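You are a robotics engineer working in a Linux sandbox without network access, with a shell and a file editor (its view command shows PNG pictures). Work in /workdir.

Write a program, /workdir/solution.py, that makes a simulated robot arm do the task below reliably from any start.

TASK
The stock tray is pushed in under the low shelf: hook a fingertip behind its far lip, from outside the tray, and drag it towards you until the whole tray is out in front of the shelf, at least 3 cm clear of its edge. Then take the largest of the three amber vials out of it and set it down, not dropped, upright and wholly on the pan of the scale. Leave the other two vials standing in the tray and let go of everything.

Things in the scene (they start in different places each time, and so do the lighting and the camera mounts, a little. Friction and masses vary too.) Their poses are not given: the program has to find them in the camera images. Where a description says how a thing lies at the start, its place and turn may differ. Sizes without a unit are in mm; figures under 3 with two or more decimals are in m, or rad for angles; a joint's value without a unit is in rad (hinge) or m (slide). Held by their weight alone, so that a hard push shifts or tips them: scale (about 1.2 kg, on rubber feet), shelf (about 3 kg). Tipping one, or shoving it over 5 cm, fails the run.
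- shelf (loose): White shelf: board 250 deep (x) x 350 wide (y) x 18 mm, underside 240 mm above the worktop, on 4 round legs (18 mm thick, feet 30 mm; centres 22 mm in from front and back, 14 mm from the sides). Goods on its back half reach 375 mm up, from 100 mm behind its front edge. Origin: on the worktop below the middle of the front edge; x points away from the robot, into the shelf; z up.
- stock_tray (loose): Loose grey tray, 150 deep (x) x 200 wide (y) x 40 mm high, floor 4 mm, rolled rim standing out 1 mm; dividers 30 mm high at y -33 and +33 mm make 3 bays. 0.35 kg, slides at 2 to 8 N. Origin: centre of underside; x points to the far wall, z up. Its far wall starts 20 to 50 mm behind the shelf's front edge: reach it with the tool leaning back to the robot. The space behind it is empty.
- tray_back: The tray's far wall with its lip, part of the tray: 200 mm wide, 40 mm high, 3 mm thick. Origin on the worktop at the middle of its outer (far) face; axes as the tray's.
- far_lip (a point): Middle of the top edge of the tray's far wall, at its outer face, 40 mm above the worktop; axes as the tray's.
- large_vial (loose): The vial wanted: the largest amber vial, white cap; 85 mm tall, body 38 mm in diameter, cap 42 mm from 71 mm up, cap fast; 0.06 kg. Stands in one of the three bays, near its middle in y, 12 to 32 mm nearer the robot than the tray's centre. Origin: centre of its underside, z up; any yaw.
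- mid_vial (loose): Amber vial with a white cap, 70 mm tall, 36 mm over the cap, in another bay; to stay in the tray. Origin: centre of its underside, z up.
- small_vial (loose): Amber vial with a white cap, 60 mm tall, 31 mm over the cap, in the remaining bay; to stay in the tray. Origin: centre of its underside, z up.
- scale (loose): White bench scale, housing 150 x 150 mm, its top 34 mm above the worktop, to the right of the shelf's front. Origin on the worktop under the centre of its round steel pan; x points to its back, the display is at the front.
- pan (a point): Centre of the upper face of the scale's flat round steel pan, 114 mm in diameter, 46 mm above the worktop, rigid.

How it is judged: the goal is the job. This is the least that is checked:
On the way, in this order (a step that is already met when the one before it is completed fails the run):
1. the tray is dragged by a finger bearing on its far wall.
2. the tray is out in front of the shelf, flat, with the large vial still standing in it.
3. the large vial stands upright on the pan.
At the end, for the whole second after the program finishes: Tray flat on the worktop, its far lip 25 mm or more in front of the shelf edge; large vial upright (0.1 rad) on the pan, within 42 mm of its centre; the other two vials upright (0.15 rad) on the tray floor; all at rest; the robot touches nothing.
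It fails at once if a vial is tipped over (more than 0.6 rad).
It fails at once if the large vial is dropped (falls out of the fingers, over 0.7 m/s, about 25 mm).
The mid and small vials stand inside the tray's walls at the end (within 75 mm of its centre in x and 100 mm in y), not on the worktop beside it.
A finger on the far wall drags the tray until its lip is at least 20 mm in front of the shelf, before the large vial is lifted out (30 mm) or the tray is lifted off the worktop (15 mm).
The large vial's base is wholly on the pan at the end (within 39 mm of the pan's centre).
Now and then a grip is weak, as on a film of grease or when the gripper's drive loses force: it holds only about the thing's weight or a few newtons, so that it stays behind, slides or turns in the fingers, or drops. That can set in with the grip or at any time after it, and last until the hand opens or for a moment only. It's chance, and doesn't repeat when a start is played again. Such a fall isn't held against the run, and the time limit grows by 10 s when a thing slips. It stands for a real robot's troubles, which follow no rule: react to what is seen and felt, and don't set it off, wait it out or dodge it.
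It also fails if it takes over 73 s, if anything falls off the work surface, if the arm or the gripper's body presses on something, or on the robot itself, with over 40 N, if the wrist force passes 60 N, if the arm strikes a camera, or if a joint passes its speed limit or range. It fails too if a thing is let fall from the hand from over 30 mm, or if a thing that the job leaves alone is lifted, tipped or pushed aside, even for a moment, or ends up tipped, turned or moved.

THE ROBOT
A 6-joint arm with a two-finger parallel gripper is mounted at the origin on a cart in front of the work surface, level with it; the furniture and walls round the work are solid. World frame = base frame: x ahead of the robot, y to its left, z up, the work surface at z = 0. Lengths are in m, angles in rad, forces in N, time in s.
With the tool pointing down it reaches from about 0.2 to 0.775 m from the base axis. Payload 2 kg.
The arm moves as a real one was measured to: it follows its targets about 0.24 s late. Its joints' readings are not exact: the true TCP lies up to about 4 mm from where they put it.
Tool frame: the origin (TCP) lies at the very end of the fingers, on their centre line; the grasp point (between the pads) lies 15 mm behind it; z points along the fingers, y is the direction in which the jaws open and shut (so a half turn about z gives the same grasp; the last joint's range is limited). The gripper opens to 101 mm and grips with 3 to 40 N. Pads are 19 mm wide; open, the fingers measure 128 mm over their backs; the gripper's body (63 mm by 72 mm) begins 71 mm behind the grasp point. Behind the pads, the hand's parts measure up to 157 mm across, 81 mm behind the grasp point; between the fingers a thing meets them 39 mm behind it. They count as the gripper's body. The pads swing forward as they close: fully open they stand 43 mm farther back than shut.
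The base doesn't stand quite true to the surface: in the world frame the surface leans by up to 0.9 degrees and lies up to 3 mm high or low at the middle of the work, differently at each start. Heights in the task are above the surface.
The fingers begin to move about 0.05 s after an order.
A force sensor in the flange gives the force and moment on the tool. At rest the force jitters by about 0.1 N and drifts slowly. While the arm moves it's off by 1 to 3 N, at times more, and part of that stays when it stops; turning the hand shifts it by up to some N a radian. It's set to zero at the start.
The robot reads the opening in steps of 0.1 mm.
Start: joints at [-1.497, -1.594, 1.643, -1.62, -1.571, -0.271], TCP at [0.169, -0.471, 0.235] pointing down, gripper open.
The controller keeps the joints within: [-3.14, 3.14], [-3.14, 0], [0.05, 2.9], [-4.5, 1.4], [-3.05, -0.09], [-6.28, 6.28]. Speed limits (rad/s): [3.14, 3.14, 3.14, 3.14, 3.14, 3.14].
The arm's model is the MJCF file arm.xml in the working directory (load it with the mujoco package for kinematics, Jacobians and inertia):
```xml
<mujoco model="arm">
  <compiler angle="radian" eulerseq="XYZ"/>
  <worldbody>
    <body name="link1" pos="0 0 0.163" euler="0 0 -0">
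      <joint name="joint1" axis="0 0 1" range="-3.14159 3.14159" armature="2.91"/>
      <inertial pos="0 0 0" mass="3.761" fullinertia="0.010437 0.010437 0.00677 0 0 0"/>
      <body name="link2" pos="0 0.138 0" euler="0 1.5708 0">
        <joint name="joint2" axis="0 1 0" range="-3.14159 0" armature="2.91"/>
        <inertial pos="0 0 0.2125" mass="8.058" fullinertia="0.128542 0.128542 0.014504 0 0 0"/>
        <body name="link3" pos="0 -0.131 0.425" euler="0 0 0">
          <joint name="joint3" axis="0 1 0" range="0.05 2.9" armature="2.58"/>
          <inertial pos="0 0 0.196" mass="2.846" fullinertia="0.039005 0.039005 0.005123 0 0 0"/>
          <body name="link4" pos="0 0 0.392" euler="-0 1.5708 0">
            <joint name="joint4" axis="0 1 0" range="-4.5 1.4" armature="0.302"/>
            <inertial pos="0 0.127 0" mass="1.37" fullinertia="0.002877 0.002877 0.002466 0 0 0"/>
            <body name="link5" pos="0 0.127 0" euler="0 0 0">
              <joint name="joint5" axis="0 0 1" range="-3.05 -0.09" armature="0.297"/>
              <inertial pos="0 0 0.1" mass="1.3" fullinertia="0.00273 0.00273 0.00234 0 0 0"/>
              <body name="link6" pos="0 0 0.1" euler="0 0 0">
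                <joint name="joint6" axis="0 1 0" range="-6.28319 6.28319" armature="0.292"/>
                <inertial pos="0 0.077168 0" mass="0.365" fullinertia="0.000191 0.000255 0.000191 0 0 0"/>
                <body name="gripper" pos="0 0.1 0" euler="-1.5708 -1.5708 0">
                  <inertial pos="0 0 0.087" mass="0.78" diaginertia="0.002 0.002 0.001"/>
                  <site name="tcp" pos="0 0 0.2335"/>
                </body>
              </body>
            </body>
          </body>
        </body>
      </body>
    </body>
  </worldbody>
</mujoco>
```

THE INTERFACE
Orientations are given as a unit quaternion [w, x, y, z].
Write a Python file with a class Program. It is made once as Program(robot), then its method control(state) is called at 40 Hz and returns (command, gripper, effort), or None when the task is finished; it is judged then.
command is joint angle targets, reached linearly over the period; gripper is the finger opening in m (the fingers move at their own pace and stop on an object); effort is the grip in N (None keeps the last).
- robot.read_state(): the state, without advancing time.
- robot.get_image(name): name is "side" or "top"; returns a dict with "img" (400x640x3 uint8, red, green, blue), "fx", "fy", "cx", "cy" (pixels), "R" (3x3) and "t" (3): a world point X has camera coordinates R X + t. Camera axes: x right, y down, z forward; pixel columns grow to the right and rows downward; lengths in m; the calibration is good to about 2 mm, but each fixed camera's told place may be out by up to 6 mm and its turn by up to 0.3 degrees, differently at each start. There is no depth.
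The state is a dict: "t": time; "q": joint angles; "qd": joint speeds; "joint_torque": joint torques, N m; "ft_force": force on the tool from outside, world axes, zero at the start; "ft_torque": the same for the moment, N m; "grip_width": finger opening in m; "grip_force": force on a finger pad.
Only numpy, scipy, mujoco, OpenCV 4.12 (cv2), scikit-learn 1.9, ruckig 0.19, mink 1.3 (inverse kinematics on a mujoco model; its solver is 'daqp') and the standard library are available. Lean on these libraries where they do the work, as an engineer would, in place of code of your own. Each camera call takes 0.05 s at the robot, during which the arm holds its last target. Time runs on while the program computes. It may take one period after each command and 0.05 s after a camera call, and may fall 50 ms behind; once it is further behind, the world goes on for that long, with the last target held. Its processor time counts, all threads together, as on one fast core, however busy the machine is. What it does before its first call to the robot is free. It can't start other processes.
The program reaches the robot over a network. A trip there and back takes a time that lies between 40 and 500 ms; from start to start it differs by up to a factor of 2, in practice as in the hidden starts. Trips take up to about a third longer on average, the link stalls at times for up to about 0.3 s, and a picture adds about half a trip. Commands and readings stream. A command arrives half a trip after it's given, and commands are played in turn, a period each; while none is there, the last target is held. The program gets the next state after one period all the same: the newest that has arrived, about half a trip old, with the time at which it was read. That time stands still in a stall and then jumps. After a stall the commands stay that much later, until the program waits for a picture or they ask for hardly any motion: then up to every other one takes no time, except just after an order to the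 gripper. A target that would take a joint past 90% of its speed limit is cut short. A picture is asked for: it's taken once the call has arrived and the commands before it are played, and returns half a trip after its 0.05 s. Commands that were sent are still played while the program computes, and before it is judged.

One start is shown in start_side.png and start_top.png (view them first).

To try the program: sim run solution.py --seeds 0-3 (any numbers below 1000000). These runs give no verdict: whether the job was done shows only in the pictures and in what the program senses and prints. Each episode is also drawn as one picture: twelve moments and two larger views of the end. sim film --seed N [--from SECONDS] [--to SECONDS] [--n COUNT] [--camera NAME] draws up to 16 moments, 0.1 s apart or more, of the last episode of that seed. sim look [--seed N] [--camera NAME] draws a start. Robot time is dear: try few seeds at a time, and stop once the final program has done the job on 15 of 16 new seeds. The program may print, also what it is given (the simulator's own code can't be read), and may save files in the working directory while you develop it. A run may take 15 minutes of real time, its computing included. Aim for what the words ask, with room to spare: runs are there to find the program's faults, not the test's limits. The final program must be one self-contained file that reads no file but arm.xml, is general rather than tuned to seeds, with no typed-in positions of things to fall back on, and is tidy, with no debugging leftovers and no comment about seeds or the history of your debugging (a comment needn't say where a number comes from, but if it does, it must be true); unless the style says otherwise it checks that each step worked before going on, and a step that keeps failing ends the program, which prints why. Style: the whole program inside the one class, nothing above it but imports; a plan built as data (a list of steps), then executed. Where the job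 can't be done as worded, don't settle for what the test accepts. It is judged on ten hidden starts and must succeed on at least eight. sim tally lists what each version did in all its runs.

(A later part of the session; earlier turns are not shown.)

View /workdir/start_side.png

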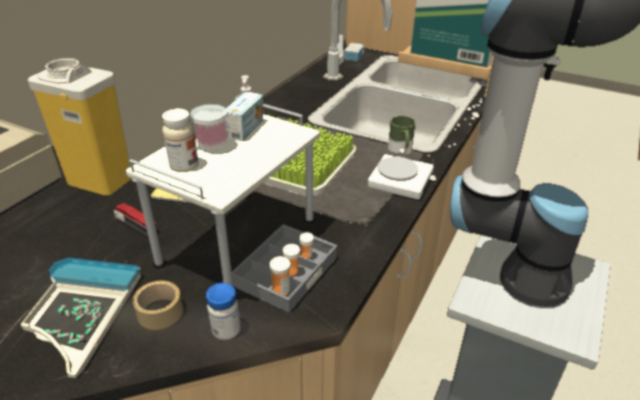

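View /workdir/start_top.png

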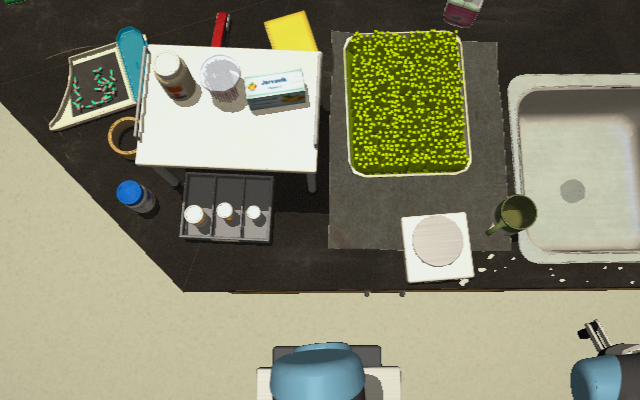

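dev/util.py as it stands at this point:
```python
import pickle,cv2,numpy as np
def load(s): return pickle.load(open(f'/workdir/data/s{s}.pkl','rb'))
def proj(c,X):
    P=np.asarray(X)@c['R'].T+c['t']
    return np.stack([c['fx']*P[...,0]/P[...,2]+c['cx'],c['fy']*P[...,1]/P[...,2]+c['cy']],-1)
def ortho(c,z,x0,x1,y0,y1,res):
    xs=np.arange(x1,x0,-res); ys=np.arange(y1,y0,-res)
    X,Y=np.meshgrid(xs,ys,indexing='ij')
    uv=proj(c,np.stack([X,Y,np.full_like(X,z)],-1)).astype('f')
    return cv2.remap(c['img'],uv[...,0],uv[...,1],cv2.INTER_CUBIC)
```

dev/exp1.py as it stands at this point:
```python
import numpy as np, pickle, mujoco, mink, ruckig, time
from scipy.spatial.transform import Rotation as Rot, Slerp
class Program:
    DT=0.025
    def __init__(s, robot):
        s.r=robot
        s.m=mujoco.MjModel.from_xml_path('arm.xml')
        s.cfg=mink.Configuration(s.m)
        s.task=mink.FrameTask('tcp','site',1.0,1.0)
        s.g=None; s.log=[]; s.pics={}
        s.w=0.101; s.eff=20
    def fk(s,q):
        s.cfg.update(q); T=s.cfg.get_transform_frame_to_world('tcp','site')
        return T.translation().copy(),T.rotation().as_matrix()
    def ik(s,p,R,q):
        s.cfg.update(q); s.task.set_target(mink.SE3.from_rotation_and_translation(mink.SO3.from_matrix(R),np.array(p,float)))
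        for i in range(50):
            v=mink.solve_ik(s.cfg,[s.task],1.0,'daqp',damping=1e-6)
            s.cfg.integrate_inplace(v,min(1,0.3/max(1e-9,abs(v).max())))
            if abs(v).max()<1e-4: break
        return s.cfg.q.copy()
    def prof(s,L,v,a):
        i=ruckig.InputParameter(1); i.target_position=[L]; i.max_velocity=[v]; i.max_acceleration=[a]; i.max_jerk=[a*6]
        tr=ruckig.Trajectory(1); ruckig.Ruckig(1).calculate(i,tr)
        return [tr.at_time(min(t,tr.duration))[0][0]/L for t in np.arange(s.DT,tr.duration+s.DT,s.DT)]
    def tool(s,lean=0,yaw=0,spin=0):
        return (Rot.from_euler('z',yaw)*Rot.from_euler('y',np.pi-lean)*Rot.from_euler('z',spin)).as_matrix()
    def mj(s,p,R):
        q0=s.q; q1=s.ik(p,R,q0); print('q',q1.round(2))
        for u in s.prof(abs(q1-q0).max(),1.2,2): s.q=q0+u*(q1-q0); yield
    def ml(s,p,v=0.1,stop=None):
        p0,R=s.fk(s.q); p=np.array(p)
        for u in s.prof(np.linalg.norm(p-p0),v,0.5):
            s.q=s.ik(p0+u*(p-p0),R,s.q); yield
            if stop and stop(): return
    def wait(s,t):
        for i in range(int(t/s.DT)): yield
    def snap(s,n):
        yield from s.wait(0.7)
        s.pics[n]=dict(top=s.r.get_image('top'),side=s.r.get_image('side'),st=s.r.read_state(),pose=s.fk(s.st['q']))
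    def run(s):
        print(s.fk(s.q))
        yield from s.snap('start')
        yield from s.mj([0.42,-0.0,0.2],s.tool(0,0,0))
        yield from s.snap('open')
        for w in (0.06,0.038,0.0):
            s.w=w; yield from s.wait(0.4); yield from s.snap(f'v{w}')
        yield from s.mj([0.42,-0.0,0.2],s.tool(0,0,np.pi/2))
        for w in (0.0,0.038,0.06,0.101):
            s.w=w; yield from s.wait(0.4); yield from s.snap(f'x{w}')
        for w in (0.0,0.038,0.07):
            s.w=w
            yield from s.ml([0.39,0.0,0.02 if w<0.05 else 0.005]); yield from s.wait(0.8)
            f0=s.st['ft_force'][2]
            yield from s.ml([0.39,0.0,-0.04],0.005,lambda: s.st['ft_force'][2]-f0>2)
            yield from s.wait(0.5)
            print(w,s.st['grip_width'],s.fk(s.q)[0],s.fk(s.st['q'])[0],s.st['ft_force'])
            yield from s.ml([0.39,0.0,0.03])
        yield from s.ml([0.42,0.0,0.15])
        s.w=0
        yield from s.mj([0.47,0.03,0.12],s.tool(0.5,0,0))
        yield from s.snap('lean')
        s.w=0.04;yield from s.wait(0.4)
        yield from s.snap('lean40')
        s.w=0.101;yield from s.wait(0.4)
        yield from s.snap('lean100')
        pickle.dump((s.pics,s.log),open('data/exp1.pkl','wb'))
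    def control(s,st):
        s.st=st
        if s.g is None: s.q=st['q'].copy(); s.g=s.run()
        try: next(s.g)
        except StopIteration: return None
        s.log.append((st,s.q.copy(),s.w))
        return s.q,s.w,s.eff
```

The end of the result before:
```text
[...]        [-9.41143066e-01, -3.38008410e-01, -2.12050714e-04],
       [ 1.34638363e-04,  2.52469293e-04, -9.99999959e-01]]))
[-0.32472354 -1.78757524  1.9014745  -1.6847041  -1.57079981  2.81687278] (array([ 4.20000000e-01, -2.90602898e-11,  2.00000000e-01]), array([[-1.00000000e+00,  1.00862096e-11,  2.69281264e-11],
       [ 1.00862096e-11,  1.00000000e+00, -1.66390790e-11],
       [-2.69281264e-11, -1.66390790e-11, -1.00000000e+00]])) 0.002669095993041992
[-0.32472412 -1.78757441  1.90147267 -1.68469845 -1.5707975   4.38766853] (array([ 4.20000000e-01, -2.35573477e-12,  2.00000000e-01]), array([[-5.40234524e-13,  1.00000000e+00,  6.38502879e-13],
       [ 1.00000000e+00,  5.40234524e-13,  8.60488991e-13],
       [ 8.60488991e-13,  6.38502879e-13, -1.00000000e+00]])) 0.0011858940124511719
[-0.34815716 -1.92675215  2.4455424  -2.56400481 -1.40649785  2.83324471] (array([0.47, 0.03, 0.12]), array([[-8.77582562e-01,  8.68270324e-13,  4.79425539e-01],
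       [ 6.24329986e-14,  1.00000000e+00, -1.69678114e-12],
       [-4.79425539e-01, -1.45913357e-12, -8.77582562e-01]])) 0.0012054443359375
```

```bash
cd /workdir; sed -i "s/Rot.from_euler('z',spin)/Rot.from_euler('z',spin+np.pi)/" dev/exp1.py; sim run dev/exp1.py --seeds 1; python - <<'E'
import sys; sys.path.insert(0,'dev')
from util import *
pics,log=pickle.load(open('data/exp1.pkl','rb'))
for cam in ('top','side'):
  ims=[]
  for n,d in pics.items():
    c=d[cam]; p,R=d['pose']; u,v=proj(c,p-R[:,2]*0.04).astype(int)
    im=cv2.copyMakeBorder(c['img'],70,70,70,70,0)[v:v+140,u:u+140]
    im=cv2.resize(im,None,fx=3,fy=3,interpolation=cv2.INTER_CUBIC)
    q=(proj(c,p)-[u-70,v-70]+.5)*3-.5
    cv2.circle(im,tuple(q.round().astype(int)),2,(255,0,0),-1); cv2.putText(im,n,(5,20),0,.7,(255,255,0),2)
    ims.append(im)
  ims=ims[1:]
  cv2.imwrite(f'pics/g_{cam}.png',np.vstack([np.hstack((ims+[ims[0]*0])[i:i+4]) for i in range(0,12,4)])[:,:,::-1])
E
```

```text
seed 1: stopped at 30.05 s: the force at the wrist passed 60 N (30.05 s)
  peaks (forces smoothed over 0.04 s; joint_speed as a share of its limit): {'wrist_N': 60.27, 'joint_speed': 0.38}
  printed:
    (array([ 0.16900797, -0.47056623,  0.23498993]), array([[ 3.38004691e-01, -9.41144425e-01, -6.50886726e-06],
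           [-9.41144425e-01, -3.38004691e-01, -9.81560021e-06],
           [ 7.03786975e-06,  9.44350305e-06, -1.00000000e+00]]))
    q [-0.32 -1.79  1.9  -1.68 -1.57 -0.32]
    q [-0.32 -1.79  1.9  -1.68 -1.57  1.25]
    0.0 0.00029 [3.90000000e-01 3.37539709e-12 1.57912419e-03] [ 3.90550265e-01 -8.97493547e-05  2.88090903e-03] [-20.40365757   6.69829758  50.772549  ]
seed 1 drawn, picture: /workdir/pics/film_19_1.png
1 run
Traceback (most recent call last):
  File "<stdin>", line 3, in <module>
FileNotFoundError: [Errno 2] No such file or directory: 'data/exp1.pkl'
```

```bash
cd /workdir; python - <<'E'
t=open('dev/exp1.py').read()
a=t.index("        for w in (0.0,0.038,0.07):"); b=t.index("        yield from s.ml([0.42,0.0,0.15])")
t=t[:a]+t[b:]
t=t.replace("        pickle.dump(","""        yield from s.mj([0.50,0.03,0.40],s.tool(0.5,0,0))
        yield from s.mj([0.60,0.03,0.70],s.tool(1.57,0,0))
        for w in (0.101,0.08,0.06,0.038,0.02,0.0):
            s.w=w; yield from s.wait(0.4); yield from s.snap(f'h{w}')
        yield from s.mj([0.60,0.03,0.70],s.tool(1.57,0,np.pi/2))
        for w in (0.0,0.038):
            s.w=w; yield from s.wait(0.4); yield from s.snap(f'hs{w}')
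        pickle.dump(""")
open('dev/exp1.py','w').write(t)
E
sim run dev/exp1.py --seeds 1; cat > dev/show1.py <<'E'
import sys; sys.path.insert(0,'dev')
from util import *
pics,log=pickle.load(open('data/exp1.pkl','rb'))
for cam in ('top','side'):
  ims=[]
  for n,d in pics.items():
    if n[0]=='h': continue
    c=d[cam]; p,R=d['pose']; u,v=proj(c,p-R[:,2]*0.04).astype(int)
    im=cv2.copyMakeBorder(c['img'],70,70,70,70,0)[v:v+140,u:u+140]
    im=cv2.resize(im,None,fx=3,fy=3,interpolation=cv2.INTER_CUBIC)
    q=(proj(c,p)-[u-70,v-70]+.5)*3-.5
    cv2.circle(im,tuple(q.round().astype(int)),2,(255,0,0),-1); cv2.putText(im,n,(5,20),0,.7,(255,255,0),2)
    ims.append(im)
  ims=ims[1:]
  cv2.imwrite(f'pics/g_{cam}.png',np.vstack([np.hstack((ims+[ims[0]*0])[i:i+4]) for i in range(0,12,4)])[:,:,::-1])
ims=[]
for n,d in pics.items():
    if n[0]!='h': continue
    p,R=d['pose']; print(n,d['st']['grip_width'],p)
    im=ortho(d['top'],p[2],p[0]-0.22,p[0]+0.03,p[1]-.1,p[1]+.1,0.0005).copy()
    for k in range(0,500,20): cv2.line(im,(0,k),(30 if (k-60)%100==0 else 12,k),(255,0,0))
    for k in range(0,400,20): cv2.line(im,(k,0),(k,30 if k%100==0 else 12),(255,0,0))
    cv2.circle(im,(200,60),2,(255,0,0),-1); cv2.putText(im,n,(35,50),0,.7,(255,255,0),2)
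    ims.append(im)
cv2.imwrite(f'pics/g_h.png',np.vstack([np.hstack(ims[i:i+4]) for i in range(0,8,4)])[:,:,::-1])
E
python dev/show1.py
```

```text
seed 1: ran (40.53 s)
  peaks (forces smoothed over 0.04 s; joint_speed as a share of its limit): {'wrist_N': 1.21, 'joint_speed': 0.38}
  printed:
    (array([ 0.16900797, -0.47056623,  0.23498993]), array([[ 3.38004691e-01, -9.41144425e-01, -6.50886726e-06],
           [-9.41144425e-01, -3.38004691e-01, -9.81560021e-06],
           [ 7.03786975e-06,  9.44350305e-06, -1.00000000e+00]]))
    q [-0.32 -1.79  1.9  -1.68 -1.57 -0.32]
    q [-0.32 -1.79  1.9  -1.68 -1.57  1.25]
    q [-0.35 -1.93  2.45 -2.56 -1.41 -0.31]
    q [-0.32 -1.95  1.72 -1.82 -1.42 -0.28]
    q [-0.41 -1.95  1.84 -3.03 -1.16 -0.  ]
    q [-0.41 -1.95  1.84 -3.03 -1.16  1.57]
seed 1 drawn, picture: /workdir/pics/film_20_1.png
1 run
h0.101 0.100775 [0.6000072  0.02999425 0.69999169]
h0.08 0.08004 [0.60000249 0.03000734 0.6999898 ]
h0.06 0.06003 [0.60000621 0.03000172 0.69999068]
h0.038 0.03799 [0.59999393 0.03001108 0.70000827]
h0.02 0.02001 [0.59999983 0.0300125  0.70000182]
h0.0 0.0 [0.60000766 0.02999805 0.69998702]
hs0.0 0.0 [0.59999429 0.03000474 0.70000742]
hs0.038 0.03799 [0.60000417 0.03000747 0.70000285]
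```

View /workdir/pics/g_h.png

View /workdir/pics/g_top.png

View /workdir/pics/g_side.png

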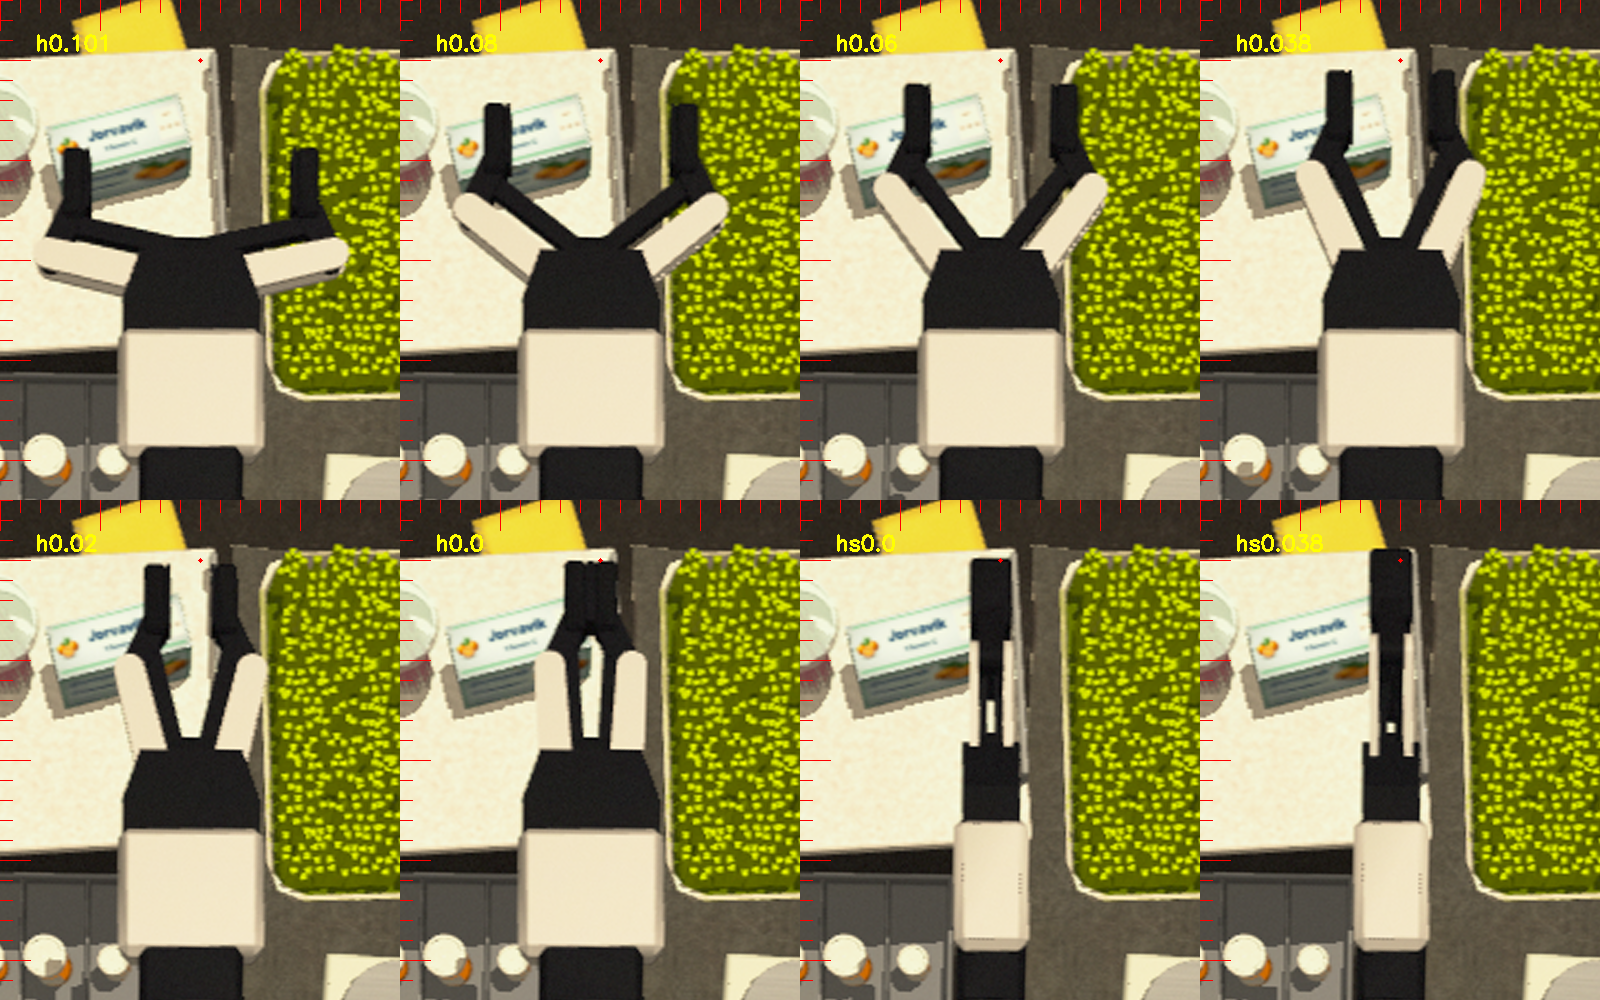

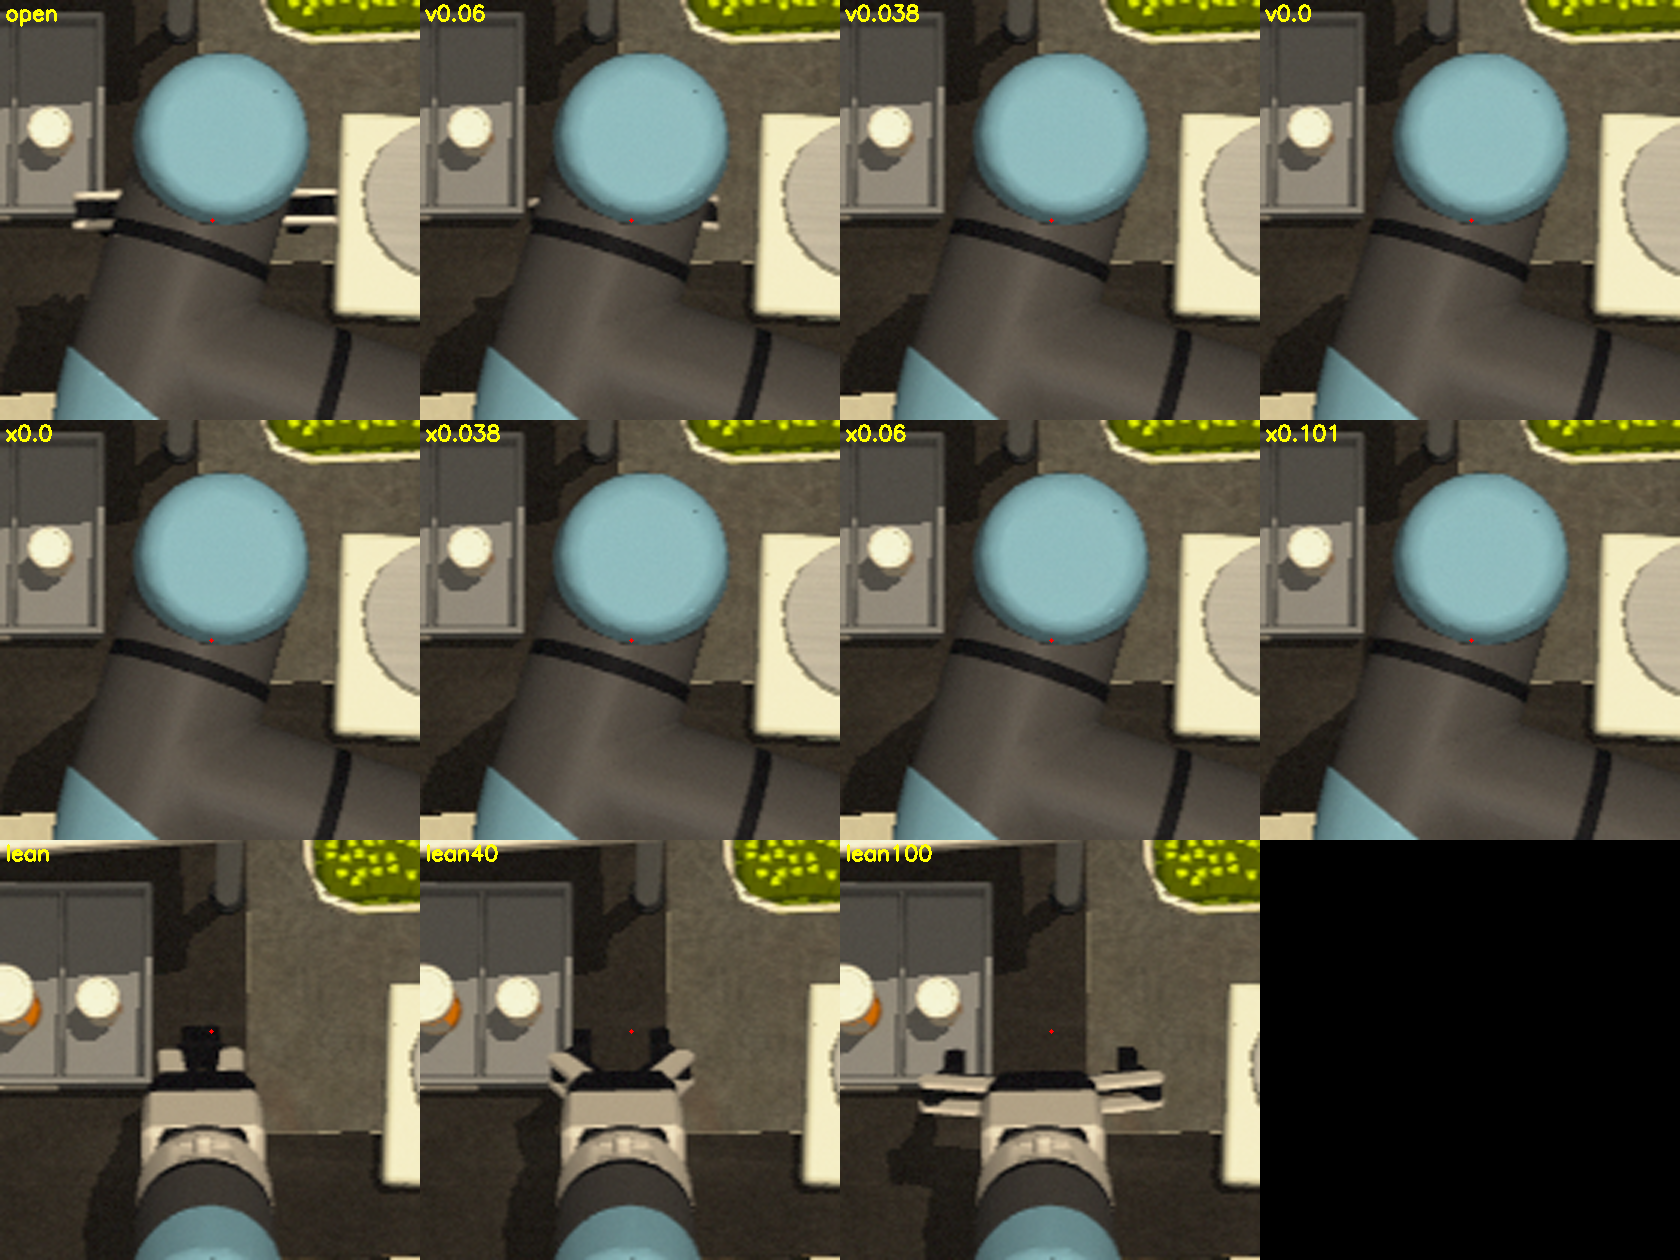

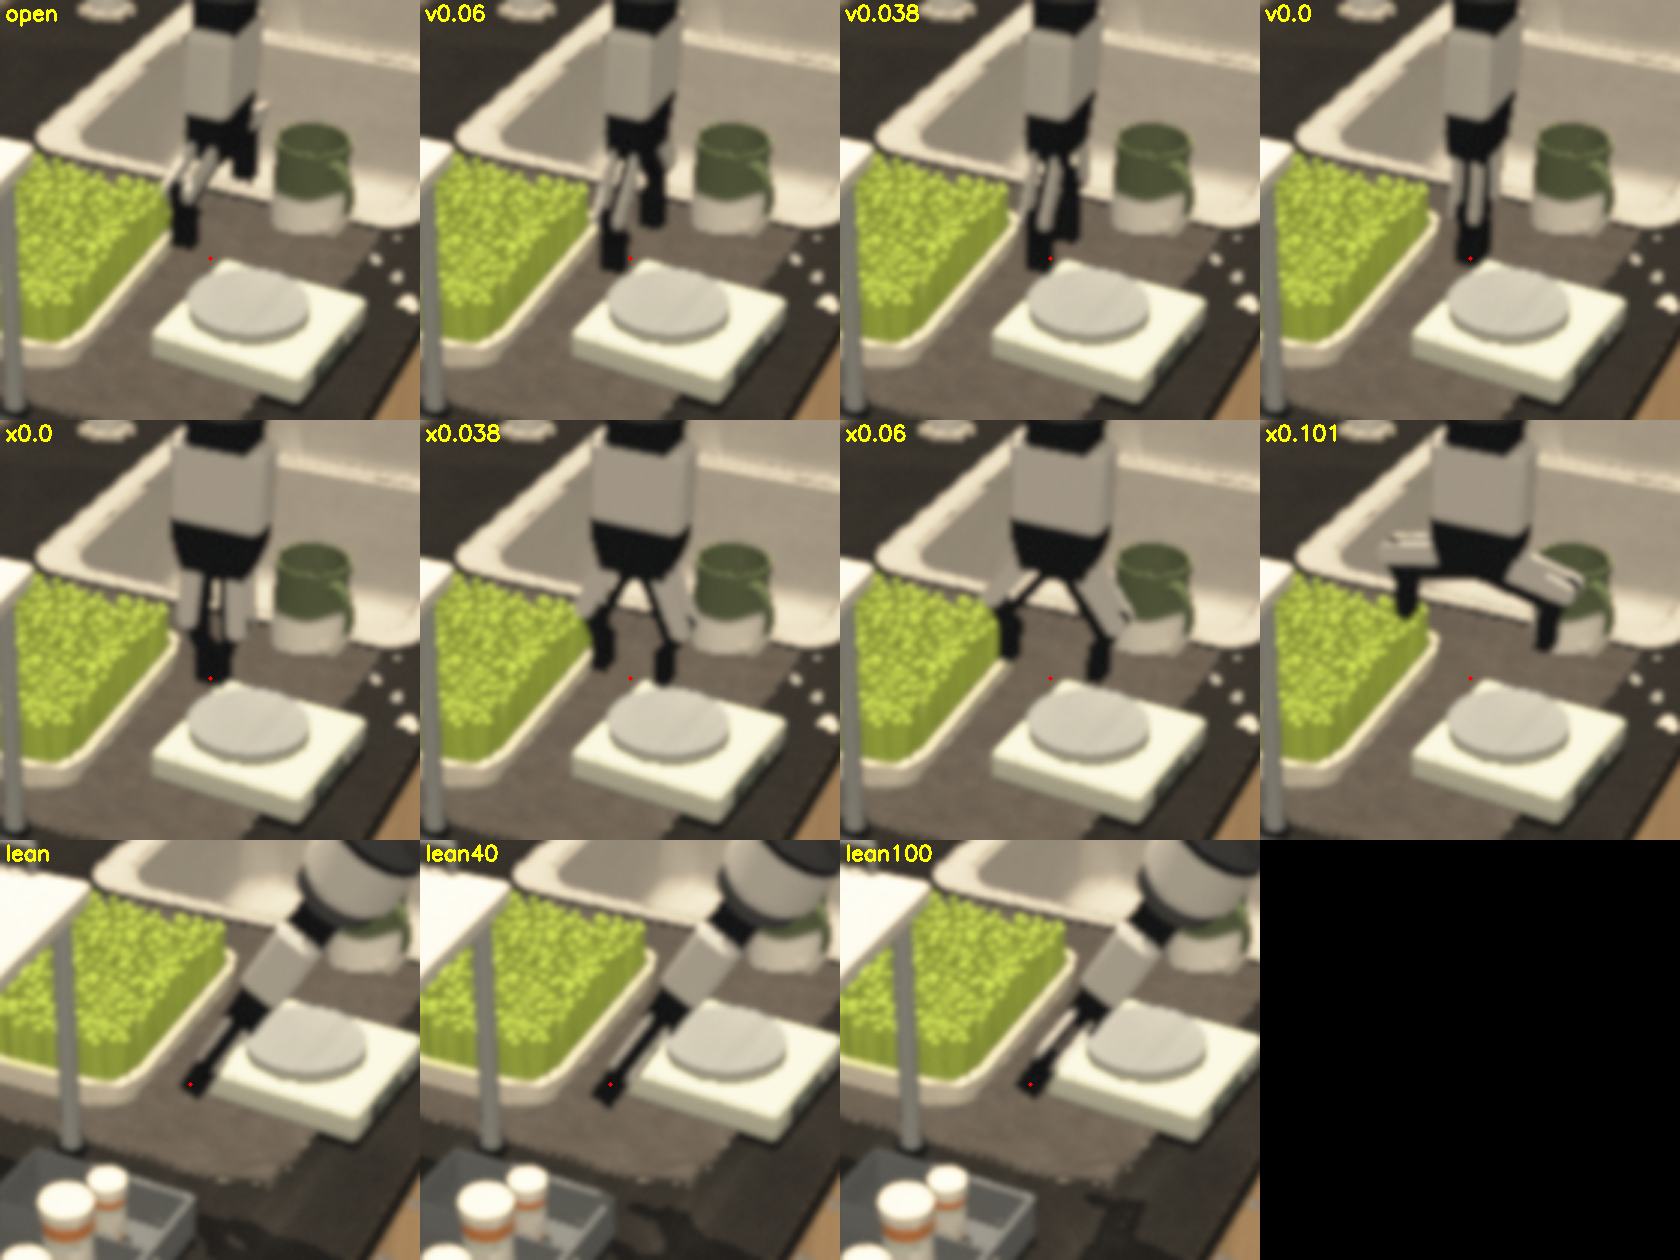

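```bash
cd /workdir; cat > dev/vis.py <<'E'
import itertools
import cv2
import numpy as np
from scipy.optimize import least_squares
from scipy.spatial.transform import Rotation


class Vis:
    SHELF_TOP = 0.258
    VIALS = {"large": (0.021, 0.085), "mid": (0.018, 0.070), "small": (0.0155, 0.060)}
    class Failed(Exception): pass

    @staticmethod
    def turn(yaw):
        c, s = np.cos(yaw), np.sin(yaw)
        return np.array([[c, -s, 0.0], [s, c, 0.0], [0.0, 0.0, 1.0]])

    def to_world(self, pose, points):
        return np.asarray(points, float) @ self.turn(pose[2]).T + [pose[0], pose[1], 0.0]

    def to_local(self, pose, points):
        return (np.asarray(points, float) - [pose[0], pose[1], 0.0]) @ self.turn(pose[2])

    @staticmethod
    def box(xs, ys, zs):
        return np.array(list(itertools.product(xs, ys, zs)), float)

    @staticmethod
    def disc(radius, z):
        a = np.linspace(0, 2 * np.pi, 32, endpoint=False)
        return np.c_[radius * np.cos(a), radius * np.sin(a), np.full(len(a), z)]

    @staticmethod
    def project(view, points):
        p = np.asarray(points) @ view["R"].T + view["t"]
        return p[..., :2] / p[..., 2:] * [view["fx"], view["fy"]] + [view["cx"], view["cy"]]

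    @staticmethod
    def sample(image, uv):
        uv = uv.astype(np.float32)
        return cv2.remap(image, uv[..., 0], uv[..., 1], cv2.INTER_LINEAR, borderMode=cv2.BORDER_REPLICATE)

    def prep(self, view):
        view = dict(view)
        grey = cv2.cvtColor(view["img"], cv2.COLOR_RGB2GRAY).astype(np.float32)
        view["grey"] = np.sqrt(cv2.GaussianBlur(grey, (0, 0), 0.6))
        return view

    def outline(self, view, solid, pose):
        """Points along the silhouette of a convex solid, and their outward normals in the picture."""
        uv = self.project(view, self.to_world(pose, solid))
        hull = cv2.convexHull(uv.astype(np.float32), returnPoints=False).ravel()
        points, normals = [], []
        for a, b in zip(hull, np.roll(hull, -1)):
            d = uv[b] - uv[a]
            length = np.linalg.norm(d)
            n = max(1, round(length / 1.5))
            points.append(solid[a] + np.outer((np.arange(n) + 0.5) / n, solid[b] - solid[a]))
            normals.append(np.tile([d[1] / length, -d[0] / length], (n, 1)))
        return np.vstack(points), np.vstack(normals)

    def search(self, view, face, xs, ys, yaws, cell=0.003, signed=True):
        """Best (x, y, yaw) within the ranges xs and ys for a flat bright face, by matching edge directions."""
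        half = int(np.linalg.norm(face[:, :2], axis=1).max() / cell) + 3
        gx, gy = (np.arange(lo - half * cell, hi + half * cell, cell) for lo, hi in (xs, ys))
        grid = np.stack(np.meshgrid(gx, gy, [face[0, 2]], indexing="ij"), -1)[:, :, 0]
        slope = self.slope(self.sample(view["grey"], self.project(view, grid)))
        slope /= np.linalg.norm(slope, axis=2, keepdims=True) + 0.4
        best = (-1.0, None)
        for yaw in yaws:
            corners = (face @ self.turn(yaw).T)[:, 1::-1] / cell + half
            shape = np.zeros((2 * half + 1,) * 2, np.uint8)
            cv2.fillConvexPoly(shape, cv2.convexHull(np.round(corners * 16).astype(np.int32)), 255, cv2.LINE_8, 4)
            template = self.slope(shape.astype(np.float32))
            score = cv2.matchTemplate(slope, template, cv2.TM_CCORR) / np.linalg.norm(template, axis=2).sum()
            _, peak, _, (j, i) = cv2.minMaxLoc(score)
            if peak > best[0]:
                best = (peak, np.array([gx[i + half], gy[j + half], yaw]))
        return best

    @staticmethod
    def slope(image):
        return np.dstack(np.gradient(image))

    def refine(self, view, solids, pose, sign=1, turn=True, reaches=(2.5, 2.0, 1.5), floor=0.2):
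        """Pull the solids' silhouettes onto the picture's edges; returns the pose and the share of outline seen."""
        pose = np.array(pose, float)
        free = 3 if turn else 2
        for reach in reaches:
            points, normals = (np.vstack(v) for v in zip(*(self.outline(view, s, pose) for s in solids)))
            uv = self.project(view, self.to_world(pose, points))
            steps = np.arange(-reach - 0.5, reach + 0.51, 0.125)
            profile = self.sample(view["grey"], uv[:, None] + steps[:, None] * normals[:, None])
            drop = profile[:, :-8] - profile[:, 8:]
            drop = drop * sign if sign else np.abs(drop)
            k = drop.argmax(1)
            seen = (drop.max(1) > floor) & (k > 0) & (k < drop.shape[1] - 1)
            if seen.sum() < 8:
                return pose, 0.0
            edge = uv + steps[k + 4, None] * normals

            def miss(p):
                at = self.project(view, self.to_world(np.r_[p, pose[free:]], points[seen]))
                return ((at - edge[seen]) * normals[seen]).sum(1)

            fit = least_squares(miss, pose[:free], loss="soft_l1", f_scale=0.3, x_scale="jac", max_nfev=12)
            pose[:free] = fit.x
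        return pose, (np.abs(fit.fun) < 0.8).sum() / len(points)

    def find_shelf(self, view):
        board = self.box((0, 0.25), (-0.175, 0.175), (self.SHELF_TOP,))
        sc, pose = self.search(view, board, (0.3, 0.8), (-0.5, 0.5), np.arange(-0.4, 0.41, 0.025))
        pose, q = self.refine(view, [board], pose)
        return pose, sc, q, [board]

    def find_tray(self, view, shelf):
        rim = self.box((-0.076, 0.076), (-0.101, 0.101), (0.04,))
        sc, pose = self.search(view, rim, (shelf[0] - 0.22, shelf[0] + 0.02), (shelf[1] - 0.15, shelf[1] + 0.15), shelf[2] + np.arange(-0.4, 0.41, 0.025), 0.002)
        body = np.vstack([rim, self.box((-0.075, 0.075), (-0.1, 0.1), (0.0,))])
        pose, q = self.refine(view, [body], pose)
        return pose, sc, q, [body]

    def find_scale(self, view, shelf):
        top = self.box((-0.075, 0.075), (-0.075, 0.075), (0.034,))
        sc, pose = self.search(view, top, (shelf[0] - 0.3, shelf[0] + 0.15), (shelf[1] - 0.7, shelf[1] - 0.15), np.arange(-0.78, 0.79, 0.04))
        pose, q = self.refine(view, [top], pose)
        return pose, sc, q, [top]

    def find_vials(self, view, tray):
        fits = {}
        for bay in (-1, 0, 1):
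            x, y, _ = self.to_world(tray, [-0.01, bay * 0.066, 0])
            for name, (r, h) in self.VIALS.items():
                cap = self.disc(r, h + 0.004)
                sc, pose = self.search(view, cap, (x - 0.05, x + 0.05), (y - 0.022, y + 0.022), [0.0], 0.0015)
                pose, q = self.refine(view, [cap], pose, turn=False, reaches=(1.5, 1.5))
                fits[name, bay] = (pose, sc, q, [cap])
        ranked = sorted(((sum(fits[n, b][1] for n, b in zip(self.VIALS, bays)), bays) for bays in itertools.permutations((-1, 0, 1))), reverse=True)
        return {n: fits[n, b] for n, b in zip(self.VIALS, ranked[0][1])}, ranked, fits
E
cat > dev/tv.py <<'E'
import sys,time; sys.path.insert(0,'dev')
from util import *; from vis import Vis
np.set_printoptions(precision=3,suppress=True,linewidth=200)
V=Vis(); ims=[]
for s in range(16):
    v=V.prep(load(s)['top']); t=time.process_time()
    sh=V.find_shelf(v); tr=V.find_tray(v,sh[0]); sc=V.find_scale(v,sh[0]); vs,rk,fits=V.find_vials(v,tr[0])
    print(s,'%.2fs'%(time.process_time()-t),*['%s %.2f %.2f'%o[:3] for o in (sh,tr,sc)],'lip',V.to_local(sh[0],V.to_world(tr[0],[.075,0,0]))[:2])
    print('    ',*['%s %.2f %.2f'%(V.to_local(tr[0],[*o[0][:2],0])[:2],o[1],o[2]) for o in vs.values()],'margin %.2f'%(rk[0][0]-rk[1][0]))
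    im=cv2.resize(v['img'],None,fx=4,fy=4,interpolation=cv2.INTER_CUBIC)
    for o in (sh,tr,sc,*vs.values()):
        P,n=V.outline(v,o[3][0],o[0])
        for u in V.project(v,V.to_world(o[0],P))[::2]: cv2.circle(im,tuple(((u+.5)*4-.5).round().astype(int)),1,(255,0,0),-1)
    u=(V.project(v,[*tr[0][:2],0.04])*4).astype(int)
    ims.append(im[u[1]-230:u[1]+170,u[0]-220:u[0]+220])
cv2.imwrite('pics/o.png',np.vstack([np.hstack(ims[i:i+4]) for i in range(0,16,4)])[:,:,::-1])
E
python dev/tv.py
```

View /workdir/pics/o.png

```text
0 0.66s [ 0.554  0.193 -0.088] 0.69 0.78 [ 0.523  0.235 -0.04 ] 0.67 0.81 [ 0.412 -0.145  0.027] 0.75 0.97 lip [0.04  0.043]
     [-0.013 -0.066] 0.68 1.00 [-0.013  0.063] 0.67 1.00 [-0.023  0.003] 0.68 1.00 margin 0.25
1 0.65s [0.561 0.173 0.05 ] 0.65 0.75 [ 0.52   0.173 -0.015] 0.72 0.89 [ 0.437 -0.172 -0.07 ] 0.75 0.91 lip [ 0.034 -0.003]
     [-0.016  0.003] 0.71 1.00 [-0.015  0.062] 0.71 1.00 [-0.015 -0.062] 0.68 0.97 margin 0.22
2 0.66s [ 0.579  0.207 -0.072] 0.75 0.76 [ 0.542  0.234 -0.16 ] 0.68 0.70 [ 0.466 -0.1   -0.055] 0.76 0.95 lip [0.036 0.017]
     [-0.025  0.069] 0.74 1.00 [-0.015 -0.068] 0.71 1.00 [-0.027  0.002] 0.69 1.00 margin 0.36
3 0.65s [0.505 0.218 0.009] 0.65 0.71 [ 0.461  0.203 -0.052] 0.72 0.77 [ 0.423 -0.182  0.118] 0.74 0.93 lip [ 0.031 -0.019]
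     [-0.019 -0.006] 0.61 0.84 [-0.027 -0.069] 0.53 1.00 [-0.025  0.069] 0.60 0.94 margin 0.16
4 0.66s [ 0.569  0.194 -0.078] 0.64 0.55 [ 0.529  0.178 -0.139] 0.69 0.77 [ 0.442 -0.239 -0.006] 0.77 0.93 lip [ 0.036 -0.023]
     [-0.023  0.068] 0.67 0.94 [-0.013  0.002] 0.64 0.97 [-0.012 -0.065] 0.58 1.00 margin 0.22
5 0.65s [ 0.577  0.165 -0.044] 0.64 0.59 [ 0.529  0.159 -0.131] 0.68 0.76 [ 0.438 -0.168  0.049] 0.73 0.84 lip [ 0.027 -0.015]
     [-0.032  0.004] 0.61 1.00 [-0.023  0.068] 0.60 1.00 [-0.022 -0.066] 0.57 1.00 margin 0.20
6 0.65s [ 0.564  0.181 -0.017] 0.65 0.89 [ 0.53   0.194 -0.054] 0.65 0.78 [ 0.425 -0.232  0.079] 0.75 0.96 lip [0.041 0.011]
     [-0.029  0.071] 0.71 1.00 [-0.031 -0.072] 0.61 0.97 [-0.02  -0.004] 0.66 1.00 margin 0.30
7 0.66s [ 0.559  0.192 -0.049] 0.71 0.74 [0.518 0.232 0.021] 0.70 0.80 [ 0.422 -0.182 -0.138] 0.74 0.94 lip [0.032 0.043]
     [-0.019 -0.001] 0.67 1.00 [-0.014 -0.065] 0.67 1.00 [-0.026  0.066] 0.65 1.00 margin 0.30
8 0.66s [ 0.561  0.179 -0.066] 0.66 0.76 [ 0.516  0.173 -0.103] 0.72 0.80 [ 0.407 -0.233 -0.005] 0.77 0.94 lip [ 0.031 -0.011]
     [-0.021  0.067] 0.63 0.88 [-0.024 -0.001] 0.55 0.88 [-0.028 -0.064] 0.50 1.00 margin 0.16
9 0.66s [0.575 0.182 0.043] 0.66 0.47 [0.536 0.211 0.124] 0.67 0.96 [ 0.457 -0.121  0.114] 0.73 0.93 lip [0.038 0.037]
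     [-0.024 -0.063] 0.67 1.00 [-0.032  0.069] 0.68 0.97 [-0.03  -0.002] 0.66 1.00 margin 0.31
10 0.68s [ 0.565  0.173 -0.064] 0.57 0.72 [0.522 0.144 0.006] 0.65 0.81 [ 0.446 -0.212 -0.001] 0.75 0.92 lip [ 0.034 -0.026]
     [-0.024  0.003] 0.66 1.00 [-0.028 -0.067] 0.64 1.00 [-0.018  0.068] 0.64 1.00 margin 0.31
11 0.66s [ 0.528  0.184 -0.075] 0.68 0.66 [ 0.486  0.223 -0.147] 0.66 0.73 [ 0.425 -0.195  0.02 ] 0.69 0.72 lip [0.03  0.029]
     [-0.019 -0.069] 0.65 1.00 [-0.019  0.063] 0.74 1.00 [-0.014 -0.001] 0.60 1.00 margin 0.22
12 0.67s [ 0.553  0.195 -0.055] 0.61 0.80 [ 0.51   0.164 -0.132] 0.68 0.79 [ 0.462 -0.15  -0.137] 0.73 0.98 lip [ 0.034 -0.039]
     [-0.015  0.001] 0.66 1.00 [-0.031  0.067] 0.66 1.00 [-0.023 -0.062] 0.62 1.00 margin 0.26
13 0.67s [ 0.592  0.186 -0.043] 0.64 0.68 [ 0.545  0.231 -0.143] 0.62 0.65 [ 0.473 -0.139  0.07 ] 0.75 0.94 lip [0.026 0.035]
     [-0.028  0.065] 0.69 1.00 [-0.021 -0.07 ] 0.65 1.00 [-0.015  0.002] 0.67 1.00 margin 0.32
14 0.68s [0.552 0.181 0.06 ] 0.64 0.75 [0.517 0.183 0.105] 0.67 0.93 [ 0.445 -0.181  0.051] 0.78 0.94 lip [0.04  0.007]
     [-0.023  0.003] 0.66 1.00 [-0.029 -0.064] 0.66 1.00 [-0.021  0.071] 0.66 1.00 margin 0.31
15 0.68s [ 0.521  0.197 -0.075] 0.64 0.91 [ 0.479  0.171 -0.105] 0.62 0.77 [ 0.414 -0.196  0.08 ] 0.69 0.84 lip [ 0.035 -0.031]
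     [-0.021  0.002] 0.56 1.00 [-0.024 -0.072] 0.56 0.97 [-0.019  0.069] 0.61 1.00 margin 0.25
```

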